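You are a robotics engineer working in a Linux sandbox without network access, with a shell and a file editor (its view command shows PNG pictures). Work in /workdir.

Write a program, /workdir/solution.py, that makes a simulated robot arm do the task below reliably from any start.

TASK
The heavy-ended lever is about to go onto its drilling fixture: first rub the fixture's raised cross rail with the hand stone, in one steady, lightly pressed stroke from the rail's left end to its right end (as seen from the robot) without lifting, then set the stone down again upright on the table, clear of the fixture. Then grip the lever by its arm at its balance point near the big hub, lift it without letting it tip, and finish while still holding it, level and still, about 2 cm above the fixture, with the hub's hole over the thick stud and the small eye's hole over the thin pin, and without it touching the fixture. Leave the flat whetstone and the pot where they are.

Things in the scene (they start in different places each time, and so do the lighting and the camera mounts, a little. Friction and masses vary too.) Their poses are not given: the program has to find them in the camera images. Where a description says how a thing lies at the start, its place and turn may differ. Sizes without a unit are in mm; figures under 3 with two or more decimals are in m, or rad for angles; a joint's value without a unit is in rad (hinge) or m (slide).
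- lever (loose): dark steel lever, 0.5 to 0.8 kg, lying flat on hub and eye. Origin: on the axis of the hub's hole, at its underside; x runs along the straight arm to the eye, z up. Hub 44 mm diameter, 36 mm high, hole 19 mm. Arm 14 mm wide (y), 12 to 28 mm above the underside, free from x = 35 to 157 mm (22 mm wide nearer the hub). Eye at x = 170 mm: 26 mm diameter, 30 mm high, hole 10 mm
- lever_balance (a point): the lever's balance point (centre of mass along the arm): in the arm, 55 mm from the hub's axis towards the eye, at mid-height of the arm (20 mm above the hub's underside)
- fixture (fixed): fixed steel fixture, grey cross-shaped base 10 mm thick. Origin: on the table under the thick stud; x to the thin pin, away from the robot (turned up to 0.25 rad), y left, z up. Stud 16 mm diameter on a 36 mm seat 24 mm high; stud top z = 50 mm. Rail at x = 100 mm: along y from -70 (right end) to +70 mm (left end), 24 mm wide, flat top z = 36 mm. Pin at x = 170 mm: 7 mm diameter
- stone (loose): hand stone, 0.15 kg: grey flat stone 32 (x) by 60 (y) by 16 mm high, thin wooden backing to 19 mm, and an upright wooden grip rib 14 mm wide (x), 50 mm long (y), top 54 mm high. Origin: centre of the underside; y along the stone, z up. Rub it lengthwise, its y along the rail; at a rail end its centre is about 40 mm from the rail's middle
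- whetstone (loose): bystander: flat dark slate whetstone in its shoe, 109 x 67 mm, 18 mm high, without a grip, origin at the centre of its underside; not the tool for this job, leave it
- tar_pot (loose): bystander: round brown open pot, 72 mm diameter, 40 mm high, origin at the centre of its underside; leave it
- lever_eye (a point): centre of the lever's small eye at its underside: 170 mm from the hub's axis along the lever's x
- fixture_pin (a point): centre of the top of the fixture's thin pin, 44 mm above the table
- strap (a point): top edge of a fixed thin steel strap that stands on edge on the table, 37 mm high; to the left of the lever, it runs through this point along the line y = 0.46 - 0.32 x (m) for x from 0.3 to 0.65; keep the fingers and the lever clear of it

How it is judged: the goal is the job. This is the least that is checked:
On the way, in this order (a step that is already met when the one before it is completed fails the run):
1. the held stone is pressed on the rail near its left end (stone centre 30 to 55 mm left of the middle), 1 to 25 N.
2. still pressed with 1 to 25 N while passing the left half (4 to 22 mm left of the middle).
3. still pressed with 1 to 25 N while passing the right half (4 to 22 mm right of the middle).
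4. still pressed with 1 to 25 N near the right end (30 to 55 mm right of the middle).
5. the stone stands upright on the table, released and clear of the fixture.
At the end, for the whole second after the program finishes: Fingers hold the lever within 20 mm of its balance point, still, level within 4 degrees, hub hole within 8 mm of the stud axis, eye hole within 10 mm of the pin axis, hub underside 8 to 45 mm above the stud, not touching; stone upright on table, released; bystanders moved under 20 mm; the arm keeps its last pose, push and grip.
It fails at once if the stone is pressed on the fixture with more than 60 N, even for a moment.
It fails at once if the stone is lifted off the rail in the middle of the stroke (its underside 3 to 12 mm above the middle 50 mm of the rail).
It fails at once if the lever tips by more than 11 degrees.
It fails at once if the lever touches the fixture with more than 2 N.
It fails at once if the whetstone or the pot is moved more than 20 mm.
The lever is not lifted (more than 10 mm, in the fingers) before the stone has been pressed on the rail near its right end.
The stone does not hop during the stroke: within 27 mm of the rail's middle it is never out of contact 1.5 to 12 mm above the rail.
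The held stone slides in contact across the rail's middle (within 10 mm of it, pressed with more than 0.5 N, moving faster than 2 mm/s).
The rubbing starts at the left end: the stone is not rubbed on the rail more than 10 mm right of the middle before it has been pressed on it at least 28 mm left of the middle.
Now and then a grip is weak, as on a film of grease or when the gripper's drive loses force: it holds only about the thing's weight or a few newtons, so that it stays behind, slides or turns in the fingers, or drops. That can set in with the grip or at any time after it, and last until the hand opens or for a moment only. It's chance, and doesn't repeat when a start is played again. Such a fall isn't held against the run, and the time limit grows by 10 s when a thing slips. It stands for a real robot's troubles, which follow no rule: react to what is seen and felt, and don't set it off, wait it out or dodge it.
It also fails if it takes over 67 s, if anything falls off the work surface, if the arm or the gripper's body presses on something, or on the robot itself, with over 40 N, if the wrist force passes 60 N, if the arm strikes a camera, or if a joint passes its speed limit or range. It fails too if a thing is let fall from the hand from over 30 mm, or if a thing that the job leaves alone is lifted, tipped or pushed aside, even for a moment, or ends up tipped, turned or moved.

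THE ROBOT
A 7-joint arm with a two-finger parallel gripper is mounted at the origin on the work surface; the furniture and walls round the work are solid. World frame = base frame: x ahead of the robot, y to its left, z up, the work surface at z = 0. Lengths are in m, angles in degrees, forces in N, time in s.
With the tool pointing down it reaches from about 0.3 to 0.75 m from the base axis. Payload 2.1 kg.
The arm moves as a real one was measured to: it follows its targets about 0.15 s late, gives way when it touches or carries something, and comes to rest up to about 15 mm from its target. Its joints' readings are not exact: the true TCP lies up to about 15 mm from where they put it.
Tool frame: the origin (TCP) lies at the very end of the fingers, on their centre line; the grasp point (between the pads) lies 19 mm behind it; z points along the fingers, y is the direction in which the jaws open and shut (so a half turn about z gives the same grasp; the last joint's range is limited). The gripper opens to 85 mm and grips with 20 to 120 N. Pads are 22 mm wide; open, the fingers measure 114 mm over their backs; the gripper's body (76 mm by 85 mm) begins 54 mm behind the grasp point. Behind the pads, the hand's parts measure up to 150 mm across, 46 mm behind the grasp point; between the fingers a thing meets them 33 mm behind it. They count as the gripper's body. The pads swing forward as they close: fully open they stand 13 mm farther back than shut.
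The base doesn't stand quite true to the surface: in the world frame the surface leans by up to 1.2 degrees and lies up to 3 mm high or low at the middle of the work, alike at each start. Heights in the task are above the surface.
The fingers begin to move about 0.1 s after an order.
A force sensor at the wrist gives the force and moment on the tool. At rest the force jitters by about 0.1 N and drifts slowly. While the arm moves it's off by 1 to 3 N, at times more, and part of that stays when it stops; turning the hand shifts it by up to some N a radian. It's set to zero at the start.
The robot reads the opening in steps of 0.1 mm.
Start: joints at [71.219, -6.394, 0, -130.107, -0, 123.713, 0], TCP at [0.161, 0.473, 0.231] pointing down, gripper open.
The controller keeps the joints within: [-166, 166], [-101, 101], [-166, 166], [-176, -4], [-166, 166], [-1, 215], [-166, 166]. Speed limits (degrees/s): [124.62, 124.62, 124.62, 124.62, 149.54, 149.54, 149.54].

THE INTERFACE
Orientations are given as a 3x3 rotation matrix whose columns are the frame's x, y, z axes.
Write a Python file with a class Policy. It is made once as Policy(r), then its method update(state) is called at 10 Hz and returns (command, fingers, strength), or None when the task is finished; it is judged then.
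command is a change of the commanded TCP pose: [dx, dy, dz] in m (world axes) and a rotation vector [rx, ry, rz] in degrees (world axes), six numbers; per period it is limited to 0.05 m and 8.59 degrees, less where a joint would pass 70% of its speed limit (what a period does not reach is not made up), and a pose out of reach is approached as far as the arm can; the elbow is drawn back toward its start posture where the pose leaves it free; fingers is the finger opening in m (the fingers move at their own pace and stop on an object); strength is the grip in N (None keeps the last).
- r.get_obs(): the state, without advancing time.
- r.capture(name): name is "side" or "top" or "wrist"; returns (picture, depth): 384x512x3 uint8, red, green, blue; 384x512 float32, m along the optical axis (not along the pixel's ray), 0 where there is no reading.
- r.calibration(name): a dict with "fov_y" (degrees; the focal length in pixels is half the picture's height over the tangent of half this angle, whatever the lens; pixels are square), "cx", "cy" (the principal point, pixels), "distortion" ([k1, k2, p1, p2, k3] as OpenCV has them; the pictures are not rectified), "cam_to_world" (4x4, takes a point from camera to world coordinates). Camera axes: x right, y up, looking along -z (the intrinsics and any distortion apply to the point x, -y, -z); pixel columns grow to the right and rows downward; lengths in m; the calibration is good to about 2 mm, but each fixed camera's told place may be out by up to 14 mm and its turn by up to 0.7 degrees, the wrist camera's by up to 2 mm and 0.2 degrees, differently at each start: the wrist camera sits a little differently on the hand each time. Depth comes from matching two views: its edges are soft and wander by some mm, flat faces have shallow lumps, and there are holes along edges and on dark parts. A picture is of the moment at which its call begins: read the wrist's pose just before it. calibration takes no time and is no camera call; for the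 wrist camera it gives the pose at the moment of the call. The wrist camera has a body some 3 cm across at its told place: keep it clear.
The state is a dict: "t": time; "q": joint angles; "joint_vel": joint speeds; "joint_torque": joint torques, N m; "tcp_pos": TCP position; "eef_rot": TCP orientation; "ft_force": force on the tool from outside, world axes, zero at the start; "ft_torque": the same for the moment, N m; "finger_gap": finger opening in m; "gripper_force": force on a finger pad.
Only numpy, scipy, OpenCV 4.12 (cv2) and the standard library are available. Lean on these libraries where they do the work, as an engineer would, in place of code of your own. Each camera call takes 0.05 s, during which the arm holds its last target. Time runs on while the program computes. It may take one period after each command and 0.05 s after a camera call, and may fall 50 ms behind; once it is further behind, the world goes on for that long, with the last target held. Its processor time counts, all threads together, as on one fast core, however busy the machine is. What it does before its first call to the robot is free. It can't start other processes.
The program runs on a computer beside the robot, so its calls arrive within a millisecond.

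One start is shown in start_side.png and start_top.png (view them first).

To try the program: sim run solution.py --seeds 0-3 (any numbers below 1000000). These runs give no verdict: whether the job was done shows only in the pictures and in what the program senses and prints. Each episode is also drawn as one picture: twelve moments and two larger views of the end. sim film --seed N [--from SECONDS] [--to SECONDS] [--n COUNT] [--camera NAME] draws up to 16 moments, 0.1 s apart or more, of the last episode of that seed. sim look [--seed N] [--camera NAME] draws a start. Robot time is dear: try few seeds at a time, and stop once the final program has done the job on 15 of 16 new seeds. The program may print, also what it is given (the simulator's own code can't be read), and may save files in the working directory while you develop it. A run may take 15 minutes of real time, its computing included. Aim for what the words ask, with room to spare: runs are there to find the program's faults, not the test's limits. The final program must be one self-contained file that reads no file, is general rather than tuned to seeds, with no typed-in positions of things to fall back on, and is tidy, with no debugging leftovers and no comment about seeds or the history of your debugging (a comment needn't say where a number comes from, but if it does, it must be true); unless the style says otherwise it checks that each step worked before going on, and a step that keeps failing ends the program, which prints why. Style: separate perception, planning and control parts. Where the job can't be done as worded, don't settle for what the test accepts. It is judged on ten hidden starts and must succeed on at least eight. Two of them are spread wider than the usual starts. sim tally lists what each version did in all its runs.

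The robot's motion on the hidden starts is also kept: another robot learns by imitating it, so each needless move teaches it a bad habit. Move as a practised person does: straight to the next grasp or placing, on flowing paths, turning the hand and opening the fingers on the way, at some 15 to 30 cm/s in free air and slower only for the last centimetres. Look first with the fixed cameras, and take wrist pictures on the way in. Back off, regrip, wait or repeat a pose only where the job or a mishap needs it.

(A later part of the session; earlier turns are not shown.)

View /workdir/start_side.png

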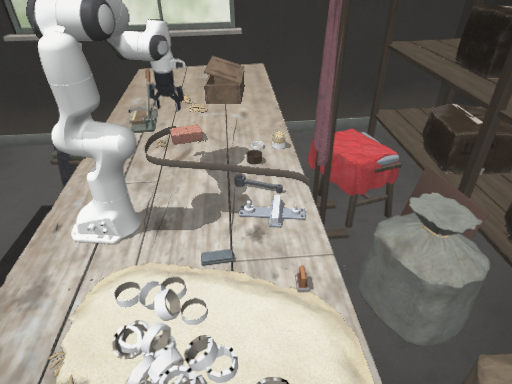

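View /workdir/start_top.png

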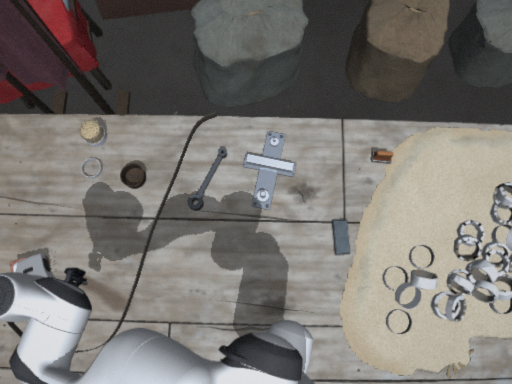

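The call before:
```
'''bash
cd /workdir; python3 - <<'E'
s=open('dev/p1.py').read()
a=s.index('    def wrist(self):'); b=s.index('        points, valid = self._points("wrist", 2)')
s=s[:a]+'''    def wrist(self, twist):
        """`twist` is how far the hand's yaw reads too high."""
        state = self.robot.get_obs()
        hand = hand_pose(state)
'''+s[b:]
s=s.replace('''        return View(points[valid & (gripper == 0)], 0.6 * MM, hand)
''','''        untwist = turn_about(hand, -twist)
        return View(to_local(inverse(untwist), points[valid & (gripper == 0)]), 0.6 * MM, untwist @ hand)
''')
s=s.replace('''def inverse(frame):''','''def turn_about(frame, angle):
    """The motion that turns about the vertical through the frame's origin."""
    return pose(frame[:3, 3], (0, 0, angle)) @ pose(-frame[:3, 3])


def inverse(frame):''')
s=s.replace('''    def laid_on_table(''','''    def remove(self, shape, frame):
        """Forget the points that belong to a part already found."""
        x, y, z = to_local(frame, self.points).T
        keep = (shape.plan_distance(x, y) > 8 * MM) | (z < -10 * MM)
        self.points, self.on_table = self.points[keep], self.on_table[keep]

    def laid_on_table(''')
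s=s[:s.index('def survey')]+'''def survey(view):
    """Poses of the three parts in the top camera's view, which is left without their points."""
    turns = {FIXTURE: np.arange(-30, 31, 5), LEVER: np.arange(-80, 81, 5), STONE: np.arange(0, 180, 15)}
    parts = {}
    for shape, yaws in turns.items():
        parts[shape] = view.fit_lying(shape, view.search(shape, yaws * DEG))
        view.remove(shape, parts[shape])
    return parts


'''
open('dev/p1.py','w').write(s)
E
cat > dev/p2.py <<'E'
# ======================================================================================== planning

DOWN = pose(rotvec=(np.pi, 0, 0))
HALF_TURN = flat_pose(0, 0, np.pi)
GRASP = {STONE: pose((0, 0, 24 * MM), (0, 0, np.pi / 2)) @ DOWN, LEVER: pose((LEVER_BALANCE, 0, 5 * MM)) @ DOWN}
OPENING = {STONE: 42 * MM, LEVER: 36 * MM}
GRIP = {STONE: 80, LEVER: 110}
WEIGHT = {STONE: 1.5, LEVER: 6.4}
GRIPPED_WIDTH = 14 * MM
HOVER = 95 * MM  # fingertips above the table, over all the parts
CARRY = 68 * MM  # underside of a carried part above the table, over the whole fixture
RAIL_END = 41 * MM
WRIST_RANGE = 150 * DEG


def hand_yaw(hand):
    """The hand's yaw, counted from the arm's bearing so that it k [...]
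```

```text
seed 0: ran (22.42 s, 0.28 s of it while the program computed)
  peaks (forces smoothed over 0.04 s; joint_speed as a share of its limit): {'wrist_N': 7.5, 'joint_speed': 0.65}
  printed:
    log 215324331_1192 twist 2.7 held in fixture frame [4.0, -0.3, 68.5, 0.6, -0.8, 0.9]
seed 0 drawn, picture: /workdir/pics/film_10_0.png
1 run
 0.00 pick/run_until         161 473 229.9 | err   0.0   0.0  -0.0   0.0  -0.0   0.0 | trim  -0.0  -0.0   0.0 | F   0.0   0.0   0.0 | 85.4 0 L0.0
 0.42 pick/run_until         161 473 229.9 | err   0.0   0.0  -0.0   0.0  -0.0   0.0 | trim  -0.0  -0.0   0.0 | F  -0.1  -0.0   0.0 | 85.4 0 L0.0
 0.53 pick/run_until         161 473 229.7 | err  -0.3   0.2  -0.1  -0.0   0.0   0.0 | trim   0.0  -0.0   0.0 | F  -0.2   0.3   0.0 | 73.2 0 L0.0
 0.62 pick/run_until         162 471 228.2 | err  -1.6   2.0  -0.8  -0.2   0.1   0.0 | trim   0.0  -0.0   0.0 | F  -1.6   1.3   0.0 | 59.1 0 L0.0
 0.72 pick/run_until         169 462 224.8 | err  -1.8   5.0  -1.8  -0.5   0.2   0.1 | trim   0.0  -0.0   0.0 | F  -2.2   0.6   0.0 | 44.0 0 L0.0
 0.82 pick/run_until         183 446 220.2 | err   0.6   7.0  -2.5  -0.9   0.2   0.1 | trim   0.0  -0.1   0.0 | F  -1.7   0.8   0.3 | 42.0 0 L0.0
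 0.93 pick/run_until         200 423 215.4 | err   3.6   7.0  -2.7  -1.1   0.2   0.0 | trim   0.0  -0.1   0.0 | F  -0.2   0.2  -1.2 | 42.0 0 L0.0
 1.02 pick/run_until         216 397 210.8 | err   5.4   5.0  -2.3  -1.2   0.4  -0.0 | trim   0.0  -0.1   0.0 | F   2.0   0.9  -0.2 | 42.0 0 L0.0
 1.12 pick/run_until         231 372 206.7 | err   5.2   3.3  -1.6  -1.1   0.4  -0.1 | trim  -0.0  -0.1   0.0 | F   0.1   0.6  -0.1 | 42.0 0 L0.0
 1.23 pick/run_until         244 348 202.4 | err   4.1   2.2  -1.0  -1.0   0.4  -0.1 | trim  -0.0  -0.1   0.0 | F   0.4   0.2  -0.1 | 42.0 0 L0.0
 1.32 pick/run_until         258 324 197.9 | err   3.1   1.5  -0.7  -0.8   0.4  -0.1 | trim  -0.0  -0.1   0.0 | F  -0.9   0.3  -0.4 | 42.0 0 L0.0
 1.43 pick/run_until         272 299 193.1 | err   2.6   0.9  -0.6  -0.7   0.4  -0.1 | trim  -0.0  -0.1   0.0 | F   0.3  -0.3  -1.5 | 42.0 0 L0.0
 1.52 pick/run_until         286 275 188.4 | err   2.2   0.3  -0.5  -0.6   0.5  -0.1 | trim  -0.0  -0.1   0.0 | F  -0.4   0.7   0.3 | 42.0 0 L0.0
 1.62 pick/run_until         300 252 183.7 | err   1.6  -0.1  -0.3  -0.4   0.4  -0.1 | trim  -0.0  -0.1   0.0 | F   0.5   0.9   1.1 | 42.0 0 L0.0
 1.73 pick/run_until         313 228 179.2 | err   0.9  -0.3   0.0  -0.3   0.4  -0.1 | trim  -0.0  -0.1   0.0 | F   0.9   0.8  -0.4 | 42.0 0 L0.0
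 1.82 pick/run_until         327 204 174.7 | err   0.1  -0.5   0.4  -0.1   0.4  -0.1 | trim  -0.0  -0.1   0.0 | F   0.3   0.3   0.2 | 42.0 0 L0.0
 1.93 pick/run_until         340 181 170.9 | err  -1.2  -0.6   1.4   0.1   0.3  -0.1 | trim  -0.0  -0.1   0.0 | F   1.6   0.4   0.0 | 42.0 0 L0.0
 2.02 pick/run_until         353 158 167.1 | err  -2.4  -0.1   2.5   0.4   0.1  -0.1 | trim  -0.0  -0.1   0.0 | F   1.5   0.2   0.5 | 42.0 0 L0.0
 2.12 pick/run_until         367 135 160.8 | err  -3.9   0.8   1.1   0.6  -0.0  -0.1 | trim  -0.0  -0.1   0.0 | F  -0.5   0.2   0.3 | 42.0 0 L0.0
 2.23 pick/run_until         380 112 155.3 | err  -4.6   1.4   0.5   0.5  -0.1  -0.1 | trim  -0.0  -0.1   0.0 | F  -0.5  -0.2   0.3 | 42.0 0 L0.0
 2.33 pick/run_until         396 89 151.6 | err  -3.5   1.1   1.6   0.3  -0.3  -0.0 | trim  -0.0  -0.1   0.0 | F   0.9   1.3   0.8 | 42.0 0 L0.0
 2.42 pick/run_until         411 63 147.6 | err  -2.9  -0.5   2.4  -0.1  -0.5   0.1 | trim   0.0  -0.1   0.0 | F   0.9   0.1  -0.6 | 42.0 0 L0.0
 2.52 pick/run_until         424 41 142.9 | err  -4.5   0.3   2.6   0.1  -0.3   0.0 | trim   0.0  -0.1   0.0 | F  -0.6  -0.4  -0.1 | 42.0 0 L0.0
 2.62 pick/run_until         437 19 138.5 | err  -5.8   1.9   3.1   0.6  -0.2  -0.0 | trim   0.0  -0.1   0.0 | F   1.0  -0.4   0.1 | 42.0 0 L0.0
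 2.73 pick/run_until         451 -4 134.4 | err  -6.3   2.5   3.8   0.7  -0.2  -0.1 | trim   0.0  -0.1   0.0 | F   1.5   0.8  -1.2 | 42.0 0 L0.0
 2.83 pick/run_until         465 -27 130.1 | err  -6.7   2.7   4.4   0.7  -0.3  -0.1 | trim   0.1  -0.1  -0.0 | F   0.5   0.6   0.3 | 42.0 0 L0.0
 2.92 pick/run_until         479 -50 125.8 | err  -7.1   2.8   4.9   0.7  -0.4  -0.1 | trim   0.1  -0.1  -0.0 | F   2.0  -0.3   0.1 | 42.0 0 L0.0
 3.02 pick/run_until         494 -74 121.3 | err  -7.3   2.4   5.3   0.5  -0.5  -0.1 | trim   0.1  -0.1  -0.0 | F   0.6  -1.2   1.9 | 42.0 0 L0.0
 3.12 pick/run_until         508 -99 116.8 | err  -7.1   0.7   5.7   0.2  -0.7  -0.1 | trim   0.2  -0.2  -0.1 | F   1.1  -0.1   0.1 | 42.0 0 L0.0
 3.23 pick/run_until         527 -131 108.9 | err  -6.1  -2.4   3.7  -0.5  -0.6  -0.1 | trim   0.5  -0.0  -0.3 | F   1.2  -2.4   0.5 | 42.0 0 L0.0
 3.38 pick/run_until         535 -143 103.2 | err  -4.1  -3.2   0.2  -0.6  -0.2  -0.0 | trim   0.7   0.2  -0.3 | F   1.2  -2.3  -0.4 | 42.0 0 L0.0
 3.48 pick/run_until         541 -146 98.4 | err  -1.2  -2.4  -2.9  -0.6   0.1  -0.0 | trim   0.8   0.2  -0.2 | F   1.6  -0.4  -0.1 | 42.0 0 L0.0
 3.58 pick/run_until         542 -145 94.0 | err   0.6  -1.2  -3.3  -0.2   0.6  -0.5 | trim   0.8   0.3  -0.1 | F   0.9  -0.5   0.0 | 42.0 0 L0.0
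 3.67 pick/run_until         543 -145 88.1 | err   1.3  -0.1  -1.0   0.2   0.7  -0.9 | trim   0.7   0.3  -0.1 | F   0.6  -0.5   1.0 | 42.0 0 L0.0
 3.77 pick/settle/run_until  539 -145 71.7 | err  -1.6   1.0   0.8   0.4   0.7  -0.5 | trim   0.8   0.2  -0.1 | F   0.7  -0.6   1.0 | 42.0 0 L0.0
 3.92 pick/settle/run_until  538 -145 59.4 | err  -2.8   0.9   1.5   0.3   0.6  -0.1 | trim   0.9   0.2  -0.2 | F  -0.1   0.1  -0.7 | 42.0 0 L0.0
 4.03 pick/settle/run_until  539 -145 48.5 | err  -2.1   1.0   2.4   0.3   0.5   0.1 | trim   1.1   0.1  -0.4 | F   0.2   0.6   0.5 | 42.0 0 L0.0
 4.12 pick/settle/run_until  538 -145 37.2 | err  -1.6   1.0  -1.2   0.2   0.5   0.2 | trim   1.4  -0.1  -0.3 | F   0.4  -0.8  -0.7 | 42.0 0 L0.0
 4.22 pick/settle            538 -146 29.7 | err  -1.1   0.4  -5.5   0.1   0.5   0.3 | trim   1.6  -0.1   0.8 | F   0.5  -0.5  -0.8 | 42.0 0 L0.0
 4.33 pick/settle            539 -146 27.9 | err  -0.4  -0.2  -6.9   0.1   0.3   0.2 | trim   1.7  -0.1   2.2 | F   0.3   0.1  -0.1 | 42.0 0 L0.0
 4.42 pick/settle            539 -147 29.6 | err   0.5  -0.6  -5.2   0.0   0.2   0.2 | trim   1.6   0.0   3.2 | F  -0.1  -0.1  -0.5 | 42.0 0 L0.0
 4.53 pick/settle            541 -147 33.5 | err   2.3  -1.2  -1.4  -0.3  -0.1   0.3 | trim   1.1   0.3   3.5 | F   0.8   0.4   0.0 | 42.0 0 L0.0
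 4.62 pick/settle            542 -147 36.4 | err   2.8  -1.1   1.5  -0.4  -0.3   0.2 | trim   0.6   0.5   3.2 | F   0.7  -0.4   0.4 | 42.0 0 L0.0
 4.72 pick/settle            541 -146 36.9 | err   2.3   0.5   2.1  -0.1  -0.3   0.2 | trim   0.1   0.4   2.8 | F   0.6   0.1   0.3 | 42.0 0 L0.0
 4.83 pick                   541 -144 35.9 | err   1.6   1.6   1.1   0.4  -0.3   0.0 | trim  -0.2   0.1   2.6 | F   0.8   0.0  -0.3 | 42.0 0 L0.0
 4.92 pick                   540 -145 35.1 | err   0.9   0.8   0.2   0.6  -0.3   0.0 | trim  -0.4  -0.1   2.5 | F   0.5  -0.1   0.1 | 42.0 0 L0.0
 5.03 pick                   539 -148 35.0 | err   0.0  -1.5   0.2   0.1  -0.1   0.1 | trim  -0.4   0.2   2.5 | F   0.5  -0.5  -0.0 | 28.8 0 L0.0
 5.12 pick                   539 -148 35.0 | err  -0.2  -1.8   0.1  -0.3   0.1   0.1 | trim  -0.4   0.6   2.5 | F   1.4  -0.7   1.2 | 13.8 7 L0.0
 5.22 pick                   539 -147 35.1 | err   0.0  -1.1   0.3  -0.4   0.1   0.0 | trim  -0.4   0.8   2.4 | F   1.0  -1.2   1.6 | 12.8 79 L0.0
 5.33 ring_to_rail/run_until 539 -146 35.1 | err   0.3   0.1   0.2  -0.1   0.0  -0.0 | trim  -0.4   0.8   2.4 | F   0.1  -0.7   2.3 | 12.8 79 L1.5
 5.42 ring_to_rail/run_until 539 -146 35.3 | err   0.5   0.4   0.4   0.4  -0.1  -0.2 | trim  -0.5   0.7   2.3 | F   0.1  -0.7   1.5 | 12.8 79 L1.5
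 5.53 ring_to_rail/run_until 540 -146 35.7 | err   0.7   0.2   0.5   0.6  -0.2  -0.3 | trim  -0.5   0.7   2.3 | F   0.3  -0.4  -1.6 | 12.8 78 L1.5
 5.62 ring_to_rail/run_until 540 -147 38.1 | err   1.2  -0.7  -1.7   0.2  -0.2   0.1 | trim  -0.6   0.7   2.3 | F   0.1   0.0  -2.2 | 12.8 78 L1.5
 5.72 ring_to_rail/run_until 541 -147 45.4 | err   1.7  -0.8  -5.2  -0.2  -0.1   0.1 | trim  -0.6   0.8   2.4 | F   1.0  -0.9  -2.2 | 12.8 78 L1.5
 5.83 ring_to_rail/run_until 542 -146 59.3 | err   2.7   0.1  -6.7  -0.3  -0.2   0.2 | trim  -0.6   0.8   2.6 | F   0.9  -0.9  -1.9 | 12.8 78 L1.5
 5.92 ring_to_rail/run_until 542 -145 77.5 | err   3.1   1.1  -4.4  -0.2  -0.3   0.2 | trim  -0.7   0.7   2.7 | F   1.4  -0.2   0.1 | 12.8 78 L1.5
 6.03 ring_to_rail/run_until 542 -142 94.9 | err   1.8  -0.3   0.1  -0.1  -0.4   0.1 | trim  -0.7   0.7   2.7 | F   0.3  -1.1   0.5 | 12.8 78 L1.5
 6.12 ring_to_rail/run_until 542 -132 106.0 | err   0.1  -1.7   4.8   0.2  -0.4  -0.1 | trim  -0.7   0.7   2.7 | F  -0.2  -1.6   0.4 | 12.8 78 L1.5
 6.22 ring_to_rail/run_until 545 -113 108.8 | err  -1.2  -1.5   6.8   0.5  -0.4  -0.1 | trim  -0.7   0.7   2.6 | F  -0.9  -2.5   0.3 | 12.8 78 L1.5
 6.33 ring_to_rail/run_until 549 -88 106.3 | err  -2.2   0.2   4.8   0.5  -0.3  -0.2 | trim  -0.7   0.7   2.6 | F  -1.2  -1.2   0.3 | 12.8 78 L1.5
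 6.42 ring_to_rail/run_until 555 -63 102.9 | err  -1.9   2.1   1.9   0.4  -0.2  -0.1 | trim  -0.7   0.7   2.6 | F  -1.0  -0.0  -2.6 | 12.8 78 L1.5
 6.53 ring_to_rail/run_until 561 -39 100.8 | err  -0.9   2.8   0.4   0.4  -0.3  -0.1 | trim  -0.7   0.7   2.6 | F  -0.8  -1.1  -1.7 | 12.8 78 L1.5
 6.62 ring_to_rail/run_until 568 -4 100.3 | err  -1.0   2.2   0.7   0.4  -0.3  -0.2 | trim  -0.7   0.7   2.6 | F  -0.5  -0.1  -1.3 | 12.8 78 L1.5
 6.78 ring_to_rail/run_until 572 16 100.5 | err  -1.8  -0.1   1.4   0.4  -0.3  -0.3 | trim  -0.7   0.7   2.6 | F  -0.3   0.9  -1.4 | 12.8 78 L1.5
 6.88 e/touch_down/run_until 576 31 100.2 | err  -2.0  -2.3   1.3   0.4  -0.3  -0.3 | trim  -0.6   0.8   2.5 | F   0.6  -0.4  -0.2 | 12.8 78 L1.5
 6.97 e/touch_down/run_until 579 44 100.0 | err  -0.9   2.3   0.4   0.4   0.1  -0.4 | trim  -0.5   0.6   2.5 | F   0.4   1.7  -0.9 | 12.8 78 L1.5
 7.08 e/touch_down/run_until 579 49 100.0 | err  -0.1   5.5  -0.7   0.4   0.5  -0.5 | trim  -0.5   0.1   2.5 | F  -0.5   1.5  -0.8 | 12.8 78 L1.5
 7.17 e/touch_down/run_until 580 46 98.8 | err   0.7   4.3  -0.6   0.2   0.5  -0.4 | trim  -0.5  -0.3   2.6 | F  -0.9   0.6  -0.7 | 12.8 78 L1.5
 7.28 e/touch_down/run_until 578 43 95.6 | err  -0.4   1.3   1.1  -0.0   0.4  -0.3 | trim  -0.5  -0.4   2.5 | F  -0.8  -0.2  -1.4 | 12.8 78 L1.5
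 7.38 stroke/touch_down      577 42 90.3 | err  -1.7  -0.4   2.6  -0.0   0.3  -0.1 | trim  -0.3  -0.3   2.3 | F  -0.4   0.0  -1.2 | 12.8 78 L1.5
 7.47 stroke/touch_down      577 41 83.5 | err  -2.2  -1.0   2.1  -0.0   0.2  -0.1 | trim  -0.0  -0.2   2.0 | F  -1.0   0.2  -1.6 | 12.8 78 L1.5
 7.58 stroke/touch_down      577 41 77.5 | err  -1.8  -0.8  -0.0  -0.0   0.2  -0.1 | trim   0.2  -0.1   2.0 | F  -0.4   0.2  -2.3 | 12.8 78 L1.5
 7.67 stroke/touch_down      578 41 73.9 | err  -1.3  -0.7  -1.6  -0.0   0.1  -0.1 | trim   0.4   0.0   2.2 | F  -1.0   0.2  -2.0 | 12.8 78 L1.5
 7.78 stroke/touch_down      578 41 72.6 | err  -0.6  -0.6  -1.3  -0.0   0.1  -0.1 | trim   0.5   0.1   2.4 | F  -0.6   0.3  -1.6 | 12.8 78 L1.5
 7.88 stroke/touch_down      579 41 72.1 | err  -0.1  -0.5  -0.2  -0.0   0.0  -0.0 | trim   0.5   0.2   2.5 | F  -0.6   0.4  -1.5 | 12.8 78 L1.5
 7.97 stroke/touch_down      579 41 71.3 | err   0.1  -0.5   0.6   0.0  -0.0  -0.0 | trim   0.5   0.3   2.4 | F  -0.9   0.1  -1.4 | 12.8 78 L1.5
 8.07 stroke/touch_down      579 42 70.8 | err   0.3  -0.4   1.7   0.0  -0.1  -0.0 | trim   0.5   0.3   2.1 | F  -0.9   0.2   1.4 | 12.8 79 L1.5
 8.18 stroke/wait            579 42 70.7 | err   0.4  -0.4   0.0   0.0  -0.1  -0.0 | trim   0.4   0.4   2.1 | F  -1.4  -0.1   2.5 | 12.8 79 L-6.5
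 8.28 stroke/wait            579 42 70.7 | err   0.3  -0.4  -0.1   0.0  -0.1  -0.0 | trim   0.3   0.5   2.1 | F  -1.7  -0.4   4.0 | 12.8 79 L-6.5
 8.38 stroke                 579 42 70.6 | err   0.3  -0.4  -0.1   0.0  -0.1  -0.0 | trim   0.3   0.6   2.1 | F  -1.1  -0.6   5.1 | 12.8 79 L-6.8
 8.47 stroke                 579 42 70.6 | err   0.3  -0.4  -0.1   0.0  -0.1  -0.0 | trim   0.2   0.6   2.1 | F  -1.3  -0.7   5.5 | 12.8 79 L-7.0
 8.57 stroke                 579 42 70.5 | err   0.2  -0.3  -0.2   0.0  -0.0  -0.0 | trim   0.2   0.7   2.1 | F  -0.9  -0.8   5.9 | 12.8 79 L-7.1
 8.68 stroke                 579 41 70.5 | err   0.4   0.7  -0.3   0.0  -0.0  -0.0 | trim   0.2   0.6   2.1 | F  -0.1   1.3   6.4 | 12.8 79 L-7.2
 8.78 stroke                 579 41 70.4 | err   1.0   3.0  -0.4   0.0  -0.0  -0.0 | trim   0.1   0.3   2.1 | F   0.4   2.5   6.9 | 12.8 79 L-7.1
 8.88 stroke                 578 38 70.4 | err   1.0   4.2  -0.5  -0.0   0.1   0.0 | trim  -0.0  -0.1   2.1 | F  -0.7   2.5   6.5 | 12.8 79 L-7.1
 8.97 stroke                 576 32 70.4 | err   0.6   3.1  -0.5  -0.0   0.2   0.0 | trim  -0.1  -0.4   2.1 | F  -0.8   1.6   7.4 | 12.8 79 L-6.9
 9.07 stroke                 575 27 70.4 | err   0.3   1.7  -0.6  -0.0   0.2   0.0 | trim  -0.1  -0.6   2.1 | F  -0.8   1.7   7.0 | 12.8 79 L-6.8
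 9.18 stroke                 573 22 70.4 | err   0.1   1.1  -0.7   0.0   0.2   0.0 | trim  -0.1  -0.7   2.1 | F  -0.7   1.9   6.5 | 12.8 79 L-6.8
 9.28 stroke                 572 17 70.4 | err  -0.0   1.1  -0.8   0.0   0.2   0.1 | trim  -0.1  -0.8   2.1 | F  -0.6   2.1   6.7 | 12.8 79 L-6.8
 9.38 stroke                 571 13 70.4 | err  -0.1   1.4  -0.8  -0.0   0.2   0.1 | trim  -0.1  -1.0   2.1 | F  -0.5   2.1   6.4 | 12.8 79 L-6.8
 9.47 stroke                 570 9 70.4 | err  -0.2   1.5  -0.9  -0.0   0.2   0.1 | trim  -0.1  -1.1   2.1 | F  -0.6   1.9   6.5 | 12.8 79 L-6.8
 9.57 stroke                 568 4 70.4 | err  -0.3   1.5  -1.0   0.0   0.2   0.1 | trim  -0.1  -1.3   2.1 | F  -0.4   2.0   5.9 | 12.8 79 L-7.0
 9.68 stroke                 567 0 70.4 | err  -0.4   1.4  -1.1   0.1   0.2   0.1 | trim  -0.0  -1.4   2.1 | F  -0.4   1.5   6.6 | 12.8 79 L-6.9
 9.78 stroke                 566 -4 70.4 | err  -0.4   1.2  -1.1   0.1   0.2   0.1 | trim   0.0  -1.5   2.1 | F  -0.6   2.1   6.1 | 12.8 79 L-7.0
 9.88 stroke                 565 -9 70.4 | err  -0.4   1.2  -1.2   0.1   0.1   0.1 | trim   0.0  -1.6   2.1 | F  -0.9   2.2   6.2 | 12.8 79 L-7.1
 9.97 stroke                 564 -13 70.4 | err  -0.5   1.2  -1.3   0.0   0.1   0.1 | trim   0.1  -1.8   2.1 | F  -1.4   2.3   6.0 | 12.8 79 L-7.2
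10.07 stroke                 563 -18 70.4 | err  -0.5   1.0  -1.3   0.0   0.1   0.1 | trim   0.1  -1.9   2.1 | F  -0.7   2.5   6.1 | 12.8 79 L-7.3
10.18 stroke                 561 -22 70.4 | err  -0.6   1.0  -1.4   0.0   0.1   0.1 | trim   0.2  -2.0   2.1 | F  -0.7   2.5   6.1 | 12.8 79 L-7.4
10.28 stroke                 560 -26 70.4 | err  -0.6   1.0  -1.5   0.1   0.1   0.1 | trim   0.3  -2.1   2.1 | F  -1.0   1.7   6.2 | 12.8 79 L-7.4
10.38 stroke                 559 -31 70.4 | err  -0.6   0.8  -1.5   0.1   0.1   0.1 | trim   0.3  -2.2   2.1 | F  -0.6   1.7   6.1 | 12.8 79 L-7.5
10.47 stroke                 558 -35 70.5 | err  -0.6   0.3  -1.6   0.0   0.1   0.1 | trim   0.5  -2.3   2.1 | F  -0.4   1.7   6.3 | 12.8 79 L-7.6
< truncated lines 108-119 >
...3 96.3 | err   1.2   0.6   0.2  -0.1   0.1  -0.2 | trim  -0.0  -1.9   3.1 | F  -0.7   0.2  -1.0 | 12.8 78 L1.5
11.78 t_stone_down/run_until 546 -97 97.0 | err   1.1  -2.2  -0.3   0.0   0.1  -0.3 | trim  -0.1  -1.9   3.1 | F  -0.7  -0.8  -1.0 | 12.8 78 L1.5
11.88 n/touch_down/run_until 537 -131 99.8 | err   0.6  -4.5   0.7   0.1   0.0  -0.4 | trim  -0.1  -1.7   3.1 | F  -1.6  -1.5  -1.9 | 12.8 78 L1.5
12.03 n/touch_down/run_until 533 -147 101.2 | err   0.1  -3.6   1.2   0.1  -0.1  -0.4 | trim  -0.1  -1.5   3.0 | F  -1.0  -2.3  -1.5 | 12.8 78 L1.5
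12.12 n/touch_down/run_until 530 -154 101.0 | err  -0.5  -1.7   1.8   0.2  -0.0  -0.2 | trim  -0.1  -1.4   3.0 | F  -0.3  -0.7  -1.0 | 12.8 78 L1.5
12.22 n/touch_down/run_until 528 -158 98.0 | err  -2.3  -2.7   4.4   0.1   0.0  -0.1 | trim   0.0  -1.3   2.8 | F  -1.0  -0.6   0.1 | 12.8 78 L1.5
12.32 n/touch_down/run_until 527 -158 89.4 | err  -3.4  -2.6   6.1   0.1   0.0  -0.0 | trim   0.1  -1.2   2.6 | F  -0.9   0.4  -0.6 | 12.8 78 L1.5
12.43 n/touch_down/run_until 527 -156 76.6 | err  -3.4  -1.1   5.2   0.1   0.1   0.0 | trim   0.3  -1.2   2.4 | F  -1.2   0.8  -1.1 | 12.8 78 L1.5
12.53 _stone_down/touch_down 527 -155 62.4 | err  -3.3   0.5   3.0   0.1   0.1  -0.0 | trim   0.5  -1.2   2.2 | F  -1.1   1.5  -1.7 | 12.8 78 L1.5
12.62 _stone_down/touch_down 528 -154 50.2 | err  -2.8   0.7   0.9   0.0   0.2  -0.1 | trim   0.8  -1.3   2.1 | F  -1.0   0.4  -2.0 | 12.8 78 L1.5
12.72 _stone_down/touch_down 529 -155 42.2 | err  -1.7  -0.2  -1.5   0.0   0.2  -0.1 | trim   1.0  -1.2   2.3 | F  -0.8   0.1  -1.9 | 12.8 78 L1.5
12.82 _stone_down/touch_down 530 -156 38.7 | err  -0.4  -1.3  -2.7  -0.0   0.1  -0.1 | trim   1.1  -1.0   2.8 | F  -0.6   0.1  -2.0 | 12.8 78 L1.5
12.93 _stone_down/touch_down 531 -157 38.1 | err   0.6  -1.7  -1.7  -0.1   0.0  -0.1 | trim   1.0  -0.8   3.0 | F  -0.3  -0.2  -1.6 | 12.8 78 L1.5
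13.03 _stone_down/touch_down 531 -156 38.1 | err   0.8  -1.3  -0.1  -0.0   0.0  -0.1 | trim   0.9  -0.6   3.0 | F  -0.5  -0.3  -1.5 | 12.8 78 L1.5
13.12 _stone_down/touch_down 531 -156 37.8 | err   0.9  -0.6   1.2  -0.0  -0.0  -0.0 | trim   0.7  -0.5   2.9 | F  -0.6   0.1  -0.9 | 12.8 78 L1.5
13.22 _stone_down/touch_down 531 -155 36.5 | err   0.5  -0.0   1.5  -0.0  -0.0   0.0 | trim   0.7  -0.5   2.6 | F  -0.9  -0.0  -1.3 | 12.8 78 L1.5
13.32 put_stone_down         531 -155 34.9 | err   0.2   0.0   0.0  -0.0  -0.1   0.0 | trim   0.6  -0.5   2.6 | F  -1.8   0.4   4.1 | 12.8 79 L0.0
13.43 put_stone_down         531 -155 35.0 | err   0.4  -0.1   0.1   0.0  -0.1  -0.0 | trim   0.5  -0.5   2.6 | F  -1.8   0.9   4.2 | 12.8 79 L0.0
13.53 t_stone_down/run_until 531 -155 34.8 | err   0.3  -0.3  -0.1   0.0  -0.1  -0.0 | trim   0.5  -0.4   2.6 | F  -1.0   0.0   0.3 | 26.1 0 L0.0
13.62 t_stone_down/run_until 531 -155 34.9 | err   0.3  -0.3  -0.0   0.0  -0.1  -0.0 | trim   0.5  -0.4   2.6 | F  -1.1   0.0  -0.1 | 40.8 0 L0.0
13.72 t_stone_down/run_until 531 -155 35.2 | err   0.5  -0.3  -0.1   0.0  -0.1  -0.0 | trim   0.4  -0.4   2.6 | F  -1.4   0.2  -0.4 | 42.0 0 L0.0
13.82 t_stone_down/run_until 532 -156 38.2 | err   1.6  -0.6  -2.1  -0.1  -0.3   0.1 | trim   0.4  -0.4   2.7 | F  -1.3  -0.0  -1.1 | 42.0 0 L0.0
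13.93 t_stone_down/run_until 533 -156 46.9 | err   2.6  -0.9  -5.8  -0.2  -0.4   0.4 | trim   0.4  -0.3   2.8 | F  -1.2  -0.6  -1.1 | 42.0 0 L0.0
14.03 pick/run_until         534 -156 62.8 | err   3.4  -0.8  -7.2  -0.3  -0.6   0.4 | trim   0.3  -0.3   2.9 | F  -1.7  -0.5  -0.7 | 42.0 0 L0.0
14.12 pick/run_until         534 -156 83.0 | err   3.4  -0.4  -4.4  -0.3  -0.7   0.4 | trim   0.2  -0.3   3.1 | F  -0.6   0.4   0.5 | 42.0 0 L0.0
14.22 pick/run_until         533 -155 101.2 | err   2.3  -0.1   1.2  -0.2  -0.7   0.3 | trim   0.1  -0.3   3.1 | F  -0.3   0.3   1.0 | 36.0 0 L0.0
14.32 pick/run_until         531 -152 111.3 | err   1.5  -2.0   6.1  -0.1  -0.6   0.5 | trim   0.1  -0.3   3.1 | F  -0.3  -0.9   1.7 | 36.0 0 L0.0
14.43 pick/run_until         527 -142 111.4 | err   1.2  -4.7   5.8   0.0  -0.2   1.3 | trim   0.1  -0.3   3.0 | F  -0.6  -1.8   0.5 | 36.0 0 L0.0
14.53 pick/run_until         521 -122 106.3 | err   1.5  -5.0   1.1   0.1   0.4   2.5 | trim   0.1  -0.3   3.0 | F   0.5  -0.9   0.5 | 36.0 0 L0.0
14.62 pick/run_until         516 -95 102.4 | err   3.9  -2.7  -2.2   0.0   0.6   3.6 | trim   0.1  -0.3   3.0 | F   0.6  -1.1  -0.5 | 36.0 0 L0.0
14.72 pick/run_until         510 -66 101.3 | err   5.0   0.5  -2.8  -0.1   0.7   4.2 | trim   0.1  -0.3   3.0 | F   1.3  -1.3   0.2 | 36.0 0 L0.0
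14.82 pick/run_until         502 -39 102.1 | err   4.6   1.5  -1.5  -0.2   0.6   4.4 | trim   0.1  -0.3   3.1 | F   0.4   0.1   0.3 | 36.0 0 L0.0
14.93 pick/run_until         494 -14 103.1 | err   3.5   1.0  -0.0  -0.3   0.5   4.5 | trim   0.1  -0.3   3.1 | F   2.2  -2.4  -0.6 | 36.0 0 L0.0
15.03 pick/run_until         486 12 103.5 | err   2.6   0.8   0.9  -0.2   0.3   4.5 | trim   0.1  -0.3   3.1 | F   2.1  -2.4  -0.7 | 36.0 0 L0.0
15.12 pick/run_until         478 38 103.4 | err   1.9   1.0   1.3  -0.2   0.2   4.5 | trim   0.1  -0.3   3.0 | F   2.7  -1.6   0.2 | 36.0 0 L0.0
15.22 pick/run_until         470 64 103.0 | err   1.5   1.4   1.5  -0.3   0.0   4.5 | trim   0.1  -0.3   3.0 | F   4.1  -1.7   0.0 | 36.0 0 L0.0
15.32 pick/run_until         462 90 102.7 | err   1.1   1.5   1.7  -0.3  -0.1   4.5 | trim   0.1  -0.3   3.0 | F   2.9  -2.8  -1.0 | 36.0 0 L0.0
15.43 pick/run_until         454 116 102.5 | err   0.7   1.3   2.0  -0.3  -0.2   4.6 | trim   0.1  -0.3   3.0 | F   5.6  -3.4   0.5 | 36.0 0 L0.0
15.53 pick/run_until         447 141 102.5 | err   0.4   1.2   2.5  -0.3  -0.3   4.6 | trim   0.1  -0.3   3.0 | F   4.2  -4.3  -0.1 | 36.0 0 L0.0
15.62 pick/run_until         438 166 102.3 | err  -1.0   0.4   2.8  -0.3  -0.5   4.6 | trim   0.1  -0.3   3.0 | F   6.4  -4.8   0.5 | 36.0 0 L0.0
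15.72 pick/run_until         430 191 101.8 | err  -1.3  -0.2   2.8  -0.2  -0.6   4.6 | trim   0.1  -0.3   3.0 | F   6.0  -5.6   0.7 | 36.0 0 L0.0
15.82 pick/run_until         424 216 101.5 | err  -0.5   0.5   3.0  -0.0  -0.8   4.5 | trim   0.1  -0.3   3.0 | F   5.5  -5.2   0.4 | 36.0 0 L0.0
15.93 pick/run_until         416 244 100.1 | err  -1.5   3.6   2.1   0.1  -0.6   3.5 | trim   0.3  -0.6   2.8 | F   5.3  -5.3  -1.0 | 36.0 0 L0.0
16.07 pick/run_until         415 251 99.1 | err  -1.6   4.8   1.2   0.1  -0.5   2.4 | trim   0.4  -1.1   2.7 | F   4.6  -6.1   0.4 | 36.0 0 L0.0
16.18 pick/run_until         415 250 97.7 | err  -0.6   3.2   0.9  -0.1  -0.4   1.2 | trim   0.5  -1.3   2.7 | F   4.6  -6.7   0.6 | 36.0 0 L0.0
16.27 pick/run_until         417 245 94.7 | err   0.7  -1.1   2.4  -0.4  -0.0   0.3 | trim   0.4  -1.3   2.6 | F   5.2  -7.9   0.7 | 36.0 0 L0.0
16.38 pick/run_until         419 241 87.7 | err   1.5  -4.0   4.4  -0.5   0.1  -0.2 | trim   0.4  -1.1   2.5 | F   4.7  -8.8   0.9 | 36.0 0 L0.0
16.48 pick/run_until         418 240 76.3 | err  -0.1  -4.4   5.1  -0.5   0.1  -0.4 | trim   0.4  -1.0   2.3 | F   4.4  -7.8   0.7 | 36.0 0 L0.0
16.57 pick/run_until         416 241 62.7 | err  -1.9  -3.3   4.5  -0.5  -0.0  -0.3 | trim   0.5  -0.9   2.2 | F   4.0  -7.5   0.2 | 36.0 0 L0.0
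16.68 pick/settle/run_until  415 242 42.0 | err  -2.6  -2.7   3.3  -0.4  -0.0  -0.3 | trim   0.5  -0.8   2.1 | F   4.3  -6.6   0.8 | 36.0 0 L0.0
16.82 pick/settle/run_until  416 242 30.0 | err  -2.3  -2.7   3.9  -0.3   0.1  -0.3 | trim   0.7  -0.7   1.8 | F   5.0  -7.1   0.2 | 36.0 0 L0.0
16.93 pick/settle/run_until  417 243 20.8 | err  -1.0  -2.1   4.5  -0.3   0.0  -0.3 | trim   0.8  -0.4   1.3 | F   5.4  -7.7   0.1 | 36.0 0 L0.0
17.02 pick/settle/run_until  417 244 12.2 | err  -0.5  -1.7   1.1  -0.3   0.1  -0.4 | trim   0.9  -0.1   1.1 | F   4.5  -7.6   0.3 | 36.0 0 L0.0
17.12 pick/settle            416 246 7.2 | err  -0.2  -0.4  -2.7  -0.2   0.1  -0.4 | trim   0.9  -0.0   1.7 | F   4.4  -7.1   0.3 | 36.0 0 L0.0
17.23 pick/settle            417 247 6.3 | err   0.5   0.4  -3.6  -0.1   0.1  -0.3 | trim   0.8  -0.1   2.4 | F   4.8  -7.6  -0.2 | 36.0 0 L0.0
17.32 pick/settle            418 247 7.1 | err   1.0   0.6  -2.8  -0.0  -0.0  -0.3 | trim   0.6  -0.2   2.9 | F   4.4  -7.2  -0.3 | 36.0 0 L0.0
17.43 pick                   418 247 9.3 | err   1.8   0.9  -0.6   0.1  -0.2  -0.2 | trim   0.3  -0.4   3.1 | F   4.6  -7.5  -0.1 | 36.0 0 L0.0
17.52 pick                   418 247 11.0 | err   1.9   0.8   1.1   0.2  -0.3  -0.2 | trim  -0.1  -0.6   2.8 | F   4.7  -7.2  -0.1 | 36.0 0 L0.0
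17.62 pick                   418 247 11.7 | err   1.2   0.5   1.8   0.2  -0.3  -0.0 | trim  -0.3  -0.7   2.5 | F   4.6  -7.4   0.0 | 22.7 0 L0.0
17.73 pick                   418 247 11.9 | err   1.0   0.3   2.0   0.1  -0.3   0.0 | trim  -0.5  -0.7   2.1 | F   5.1  -7.1  -2.4 | 11.5 109 L0.0
17.82 resent_lever/run_until 418 247 11.8 | err   1.1   0.4   1.9  -0.0  -0.4   0.1 | trim  -0.7  -0.8   1.7 | F   3.5  -8.7   6.3 | 11.5 111 L6.4
17.93 resent_lever/run_until 418 247 11.9 | err   1.1   0.6   2.0   0.0  -0.4  -0.1 | trim  -0.9  -0.9   1.4 | F   4.4  -8.0   2.7 | 11.5 110 L6.4
18.02 resent_lever/run_until 418 247 12.0 | err   1.3   0.8   1.8   0.2  -0.3  -0.1 | trim  -1.0  -1.0   1.3 | F   4.8  -7.7  -2.5 | 11.5 109 L6.4
18.12 resent_lever/run_until 418 247 12.6 | err   1.3   0.8  -0.5   0.3  -0.2  -0.1 | trim  -1.1  -1.0   1.3 | F   4.7  -7.4  -5.8 | 11.5 109 L6.4
18.23 resent_lever/run_until 418 247 16.7 | err   1.4   0.8  -3.8   0.3  -0.1  -0.1 | trim  -1.1  -1.0   1.4 | F   4.2  -8.3  -6.4 | 11.5 109 L6.4
18.32 resent_lever/run_until 419 247 26.2 | err   2.5   1.0  -5.8   0.2  -0.1  -0.1 | trim  -1.2  -1.1   1.6 | F   5.2  -7.2  -5.3 | 11.5 109 L6.4
18.43 resent_lever/run_until 420 248 40.2 | err   3.8   1.2  -4.8   0.1  -0.3  -0.1 | trim  -1.3  -1.1   1.7 | F   4.2  -7.0  -4.7 | 11.5 109 L6.4
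18.52 resent_lever/run_until 421 248 55.8 | err   4.5   1.2  -2.2   0.0  -0.4  -0.1 | trim  -1.5  -1.1   1.8 | F   4.7  -7.6  -4.8 | 11.5 109 L6.4
18.62 resent_lever/run_until 421 247 70.1 | err   4.3   1.0   0.4  -0.1  -0.4  -0.1 | trim  -1.7  -1.2   1.8 | F   4.3  -6.0  -4.9 | 11.5 109 L6.4
18.73 resent_lever/run_until 421 245 80.6 | err   2.8   1.5   3.1  -0.1  -0.4  -0.1 | trim  -1.8  -1.2   1.7 | F   4.4  -6.0  -3.8 | 11.5 109 L6.4
18.82 resent_lever/run_until 422 238 85.7 | err   0.8   1.7   4.9  -0.2  -0.4  -0.2 | trim  -1.8  -1.3   1.7 | F   3.8  -4.7  -3.9 | 11.5 109 L6.4
18.93 resent_lever/run_until 427 225 86.0 | err  -0.9   1.6   4.8  -0.3  -0.3  -0.3 | trim  -1.8  -1.3   1.6 | F   4.6  -6.3  -4.4 | 11.5 109 L6.4
19.02 resent_lever/run_until 433 208 84.7 | err  -2.2   0.9   3.3  -0.2  -0.0  -0.5 | trim  -1.8  -1.3   1.6 | F   3.7  -7.2  -5.4 | 11.5 109 L6.4
19.12 resent_lever/run_until 442 188 83.9 | err  -2.3  -0.6   2.2  -0.2   0.1  -0.7 | trim  -1.8  -1.3   1.6 | F   4.1  -8.3  -4.3 | 11.5 109 L6.4
19.23 resent_lever/run_until 450 169 83.1 | err  -2.5  -1.9   1.1  -0.1   0.1  -0.8 | trim  -1.8  -1.3   1.6 | F   3.7  -7.2  -4.3 | 11.5 109 L6.4
19.32 resent_lever/run_until 459 151 83.4 | err  -2.1  -1.5   1.2  -0.1   0.1  -0.8 | trim  -1.7  -1.2   1.6 | F   4.8  -7.8  -5.6 | 11.5 109 L6.4
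19.43 resent_lever/run_until 469 134 84.2 | err  -1.0  -0.5   1.8  -0.1  -0.1  -0.8 | trim  -1.7  -1.2   1.6 | F   4.9  -6.5  -5.5 | 11.5 109 L6.4
19.52 resent_lever/run_until 478 116 84.7 | err  -0.4  -0.3   2.0  -0.1  -0.3  -0.8 | trim  -1.7  -1.2   1.6 | F   4.8  -7.3  -4.9 | 11.5 109 L6.4
19.62 resent_lever/run_until 487 98 84.9 | err  -0.3  -0.8   2.0  -0.2  -0.5  -0.8 | trim  -1.7  -1.2   1.6 | F   4.9  -5.9  -5.1 | 11.5 109 L6.4
19.73 resent_lever/run_until 495 79 85.1 | err  -0.5  -1.3   1.9  -0.3  -0.5  -0.8 | trim  -1.7  -1.2   1.5 | F   4.0  -6.6  -5.0 | 11.5 109 L6.4
19.82 lever/settle/run_until 508 52 85.9 | err  -1.0  -1.5   2.3  -0.4  -0.5  -0.8 | trim  -1.7  -1.2   1.5 | F   4.3  -7.0  -5.4 | 11.5 109 L6.4
19.98 lever/settle/run_until 515 36 86.1 | err  -1.5  -0.8   2.3  -0.4  -0.5  -0.9 | trim  -1.7  -1.2   1.4 | F   5.5  -8.6  -4.9 | 11.5 109 L6.4
20.07 lever/settle/run_until 521 25 86.1 | err  -1.9   0.5   1.7  -0.4  -0.5  -0.7 | trim  -1.5  -1.2   1.3 | F   5.3  -6.2  -5.8 | 11.5 109 L6.4
20.18 lever/settle/run_until 527 15 86.9 | err  -0.4  -2.1   1.2  -0.4  -0.4  -0.4 | trim  -1.5  -1.0   1.1 | F   5.2  -8.1  -3.8 | 11.7 97 L6.4
20.27 lever/settle/run_until 531 9 87.9 | err   1.1  -4.8   0.5  -0.5  -0.3  -0.1 | trim  -1.7  -0.1   1.1 | F   5.7  -8.1  -4.9 | 11.2 113 L6.4
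20.38 present_lever/settle   533 9 88.6 | err   1.9  -4.5   0.3  -0.4  -0.2   0.1 | trim  -2.0   0.7   1.0 | F   5.5  -7.1  -4.9 | 11.2 113 L6.4
20.48 present_lever/settle   533 12 88.8 | err   1.8  -2.1   0.4  -0.3  -0.2   0.1 | trim  -2.4   1.2   0.9 | F   4.8  -6.5  -4.6 | 11.2 113 L6.4
20.57 present_lever/settle   533 14 88.8 | err   1.7   0.4   0.4  -0.1  -0.2   0.2 | trim  -2.8   1.1   0.8 | F   5.4  -6.3  -4.9 | 11.2 113 L6.4
20.68 present_lever/settle   532 15 88.9 | err   1.3   1.8   0.5  -0.0  -0.2   0.2 | trim  -3.0   0.7   0.8 | F   5.2  -6.0  -5.1 | 11.2 113 L6.4
20.77 present_lever/settle   532 15 88.9 | err   0.8   1.5   0.5  -0.0  -0.1   0.2 | trim  -3.2   0.4   0.6 | F   4.7  -6.4  -4.8 | 11.2 113 L6.4
20.88 present_lever/wait     532 13 88.8 | err   0.6  -0.3   0.4  -0.0  -0.1   0.0 | trim  -3.3   0.5   0.6 | F   5.0  -6.7  -4.8 | 11.2 113 L6.4
21.02 present_lever/wait     532 13 88.8 | err   0.6  -1.1   0.4  -0.0  -0.1  -0.1 | trim  -3.4   0.7   0.5 | F   5.0  -6.6  -4.8 | 11.2 113 L6.4
21.12                        532 13 88.8 | err   0.6  -0.5   0.4   0.0  -0.1  -0.0 | trim  -3.4   0.7   0.5 | F   5.1  -6.5  -4.8 | 11.2 113 L6.4
0.00 fit fixture [474.9, 33.4, 5.1, -0.3, -0.8, -14.4] share 0.99 moved [1.2, -0.4, -0.0, -0.0, 0.0, 0.6]
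0.00 fit lever [366.3, 270.7, 2.1, -0.2, -0.8, -25.4] share 0.99 moved [-1.0, 0.2, 0.0, 0.0, 0.0, -0.4]
0.00 fit stone [542.2, -143.6, 7.2, -1.1, 0.3, 151.5] share 0.99 moved [-1.8, -1.5, -0.0, -0.0, 0.0, 1.5]
3.23 fit stone [541.7, -146.2, 11.0, -1.0, -2.0, -22.9] share 0.98 moved [-0.9, 1.0, 0.0, -0.0, 0.0, 1.6]
3.77 fit stone [539.7, -146.6, 10.9, -1.1, -2.0, -23.1] share 0.98 moved [-1.8, -1.2, 0.0, 0.0, 0.0, -0.1]
6.62 fit stone INHAND share 0.99 moved [-1.1, 3.1, -0.3, 0.6, 1.0, -0.1]
6.62 fit fixture [472.0, 24.3, 5.9, -1.2, -2.2, -11.8] share 0.96 moved [2.2, 1.1, 0.0, -0.0, -0.0, -1.4]
11.88 fit stone INHAND share 0.99 moved [-0.3, -0.1, 0.0, -0.2, -0.3, -0.4]
15.93 fit lever [368.4, 268.0, 2.5, -0.4, -2.4, -25.2] share 0.97 moved [3.1, -1.5, 0.0, 0.0, -0.0, 0.2]
16.68 fit lever [366.8, 269.2, 2.8, -0.3, -2.2, -24.6] share 0.97 moved [-1.9, 0.4, -0.0, 0.0, 0.0, 0.5]
19.82 fit lever INHAND share 0.99 moved [-2.2, 0.9, -1.8, -0.4, 0.3, 1.1]
19.82 fit fixture [476.4, 29.4, 8.0, -1.1, -2.1, -14.2] share 0.95 moved [2.3, 1.4, -0.0, -0.0, -0.0, 0.3]
20.88 fit lever INHAND share 0.99 moved [0.3, 0.2, -3.7, 0.4, -0.7, 0.8]
20.88 fit fixture [476.0, 28.4, 7.0, -1.3, -2.1, -14.3] share 0.93 moved [-0.2, -1.1, -0.0, 0.0, -0.0, -0.1]
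```

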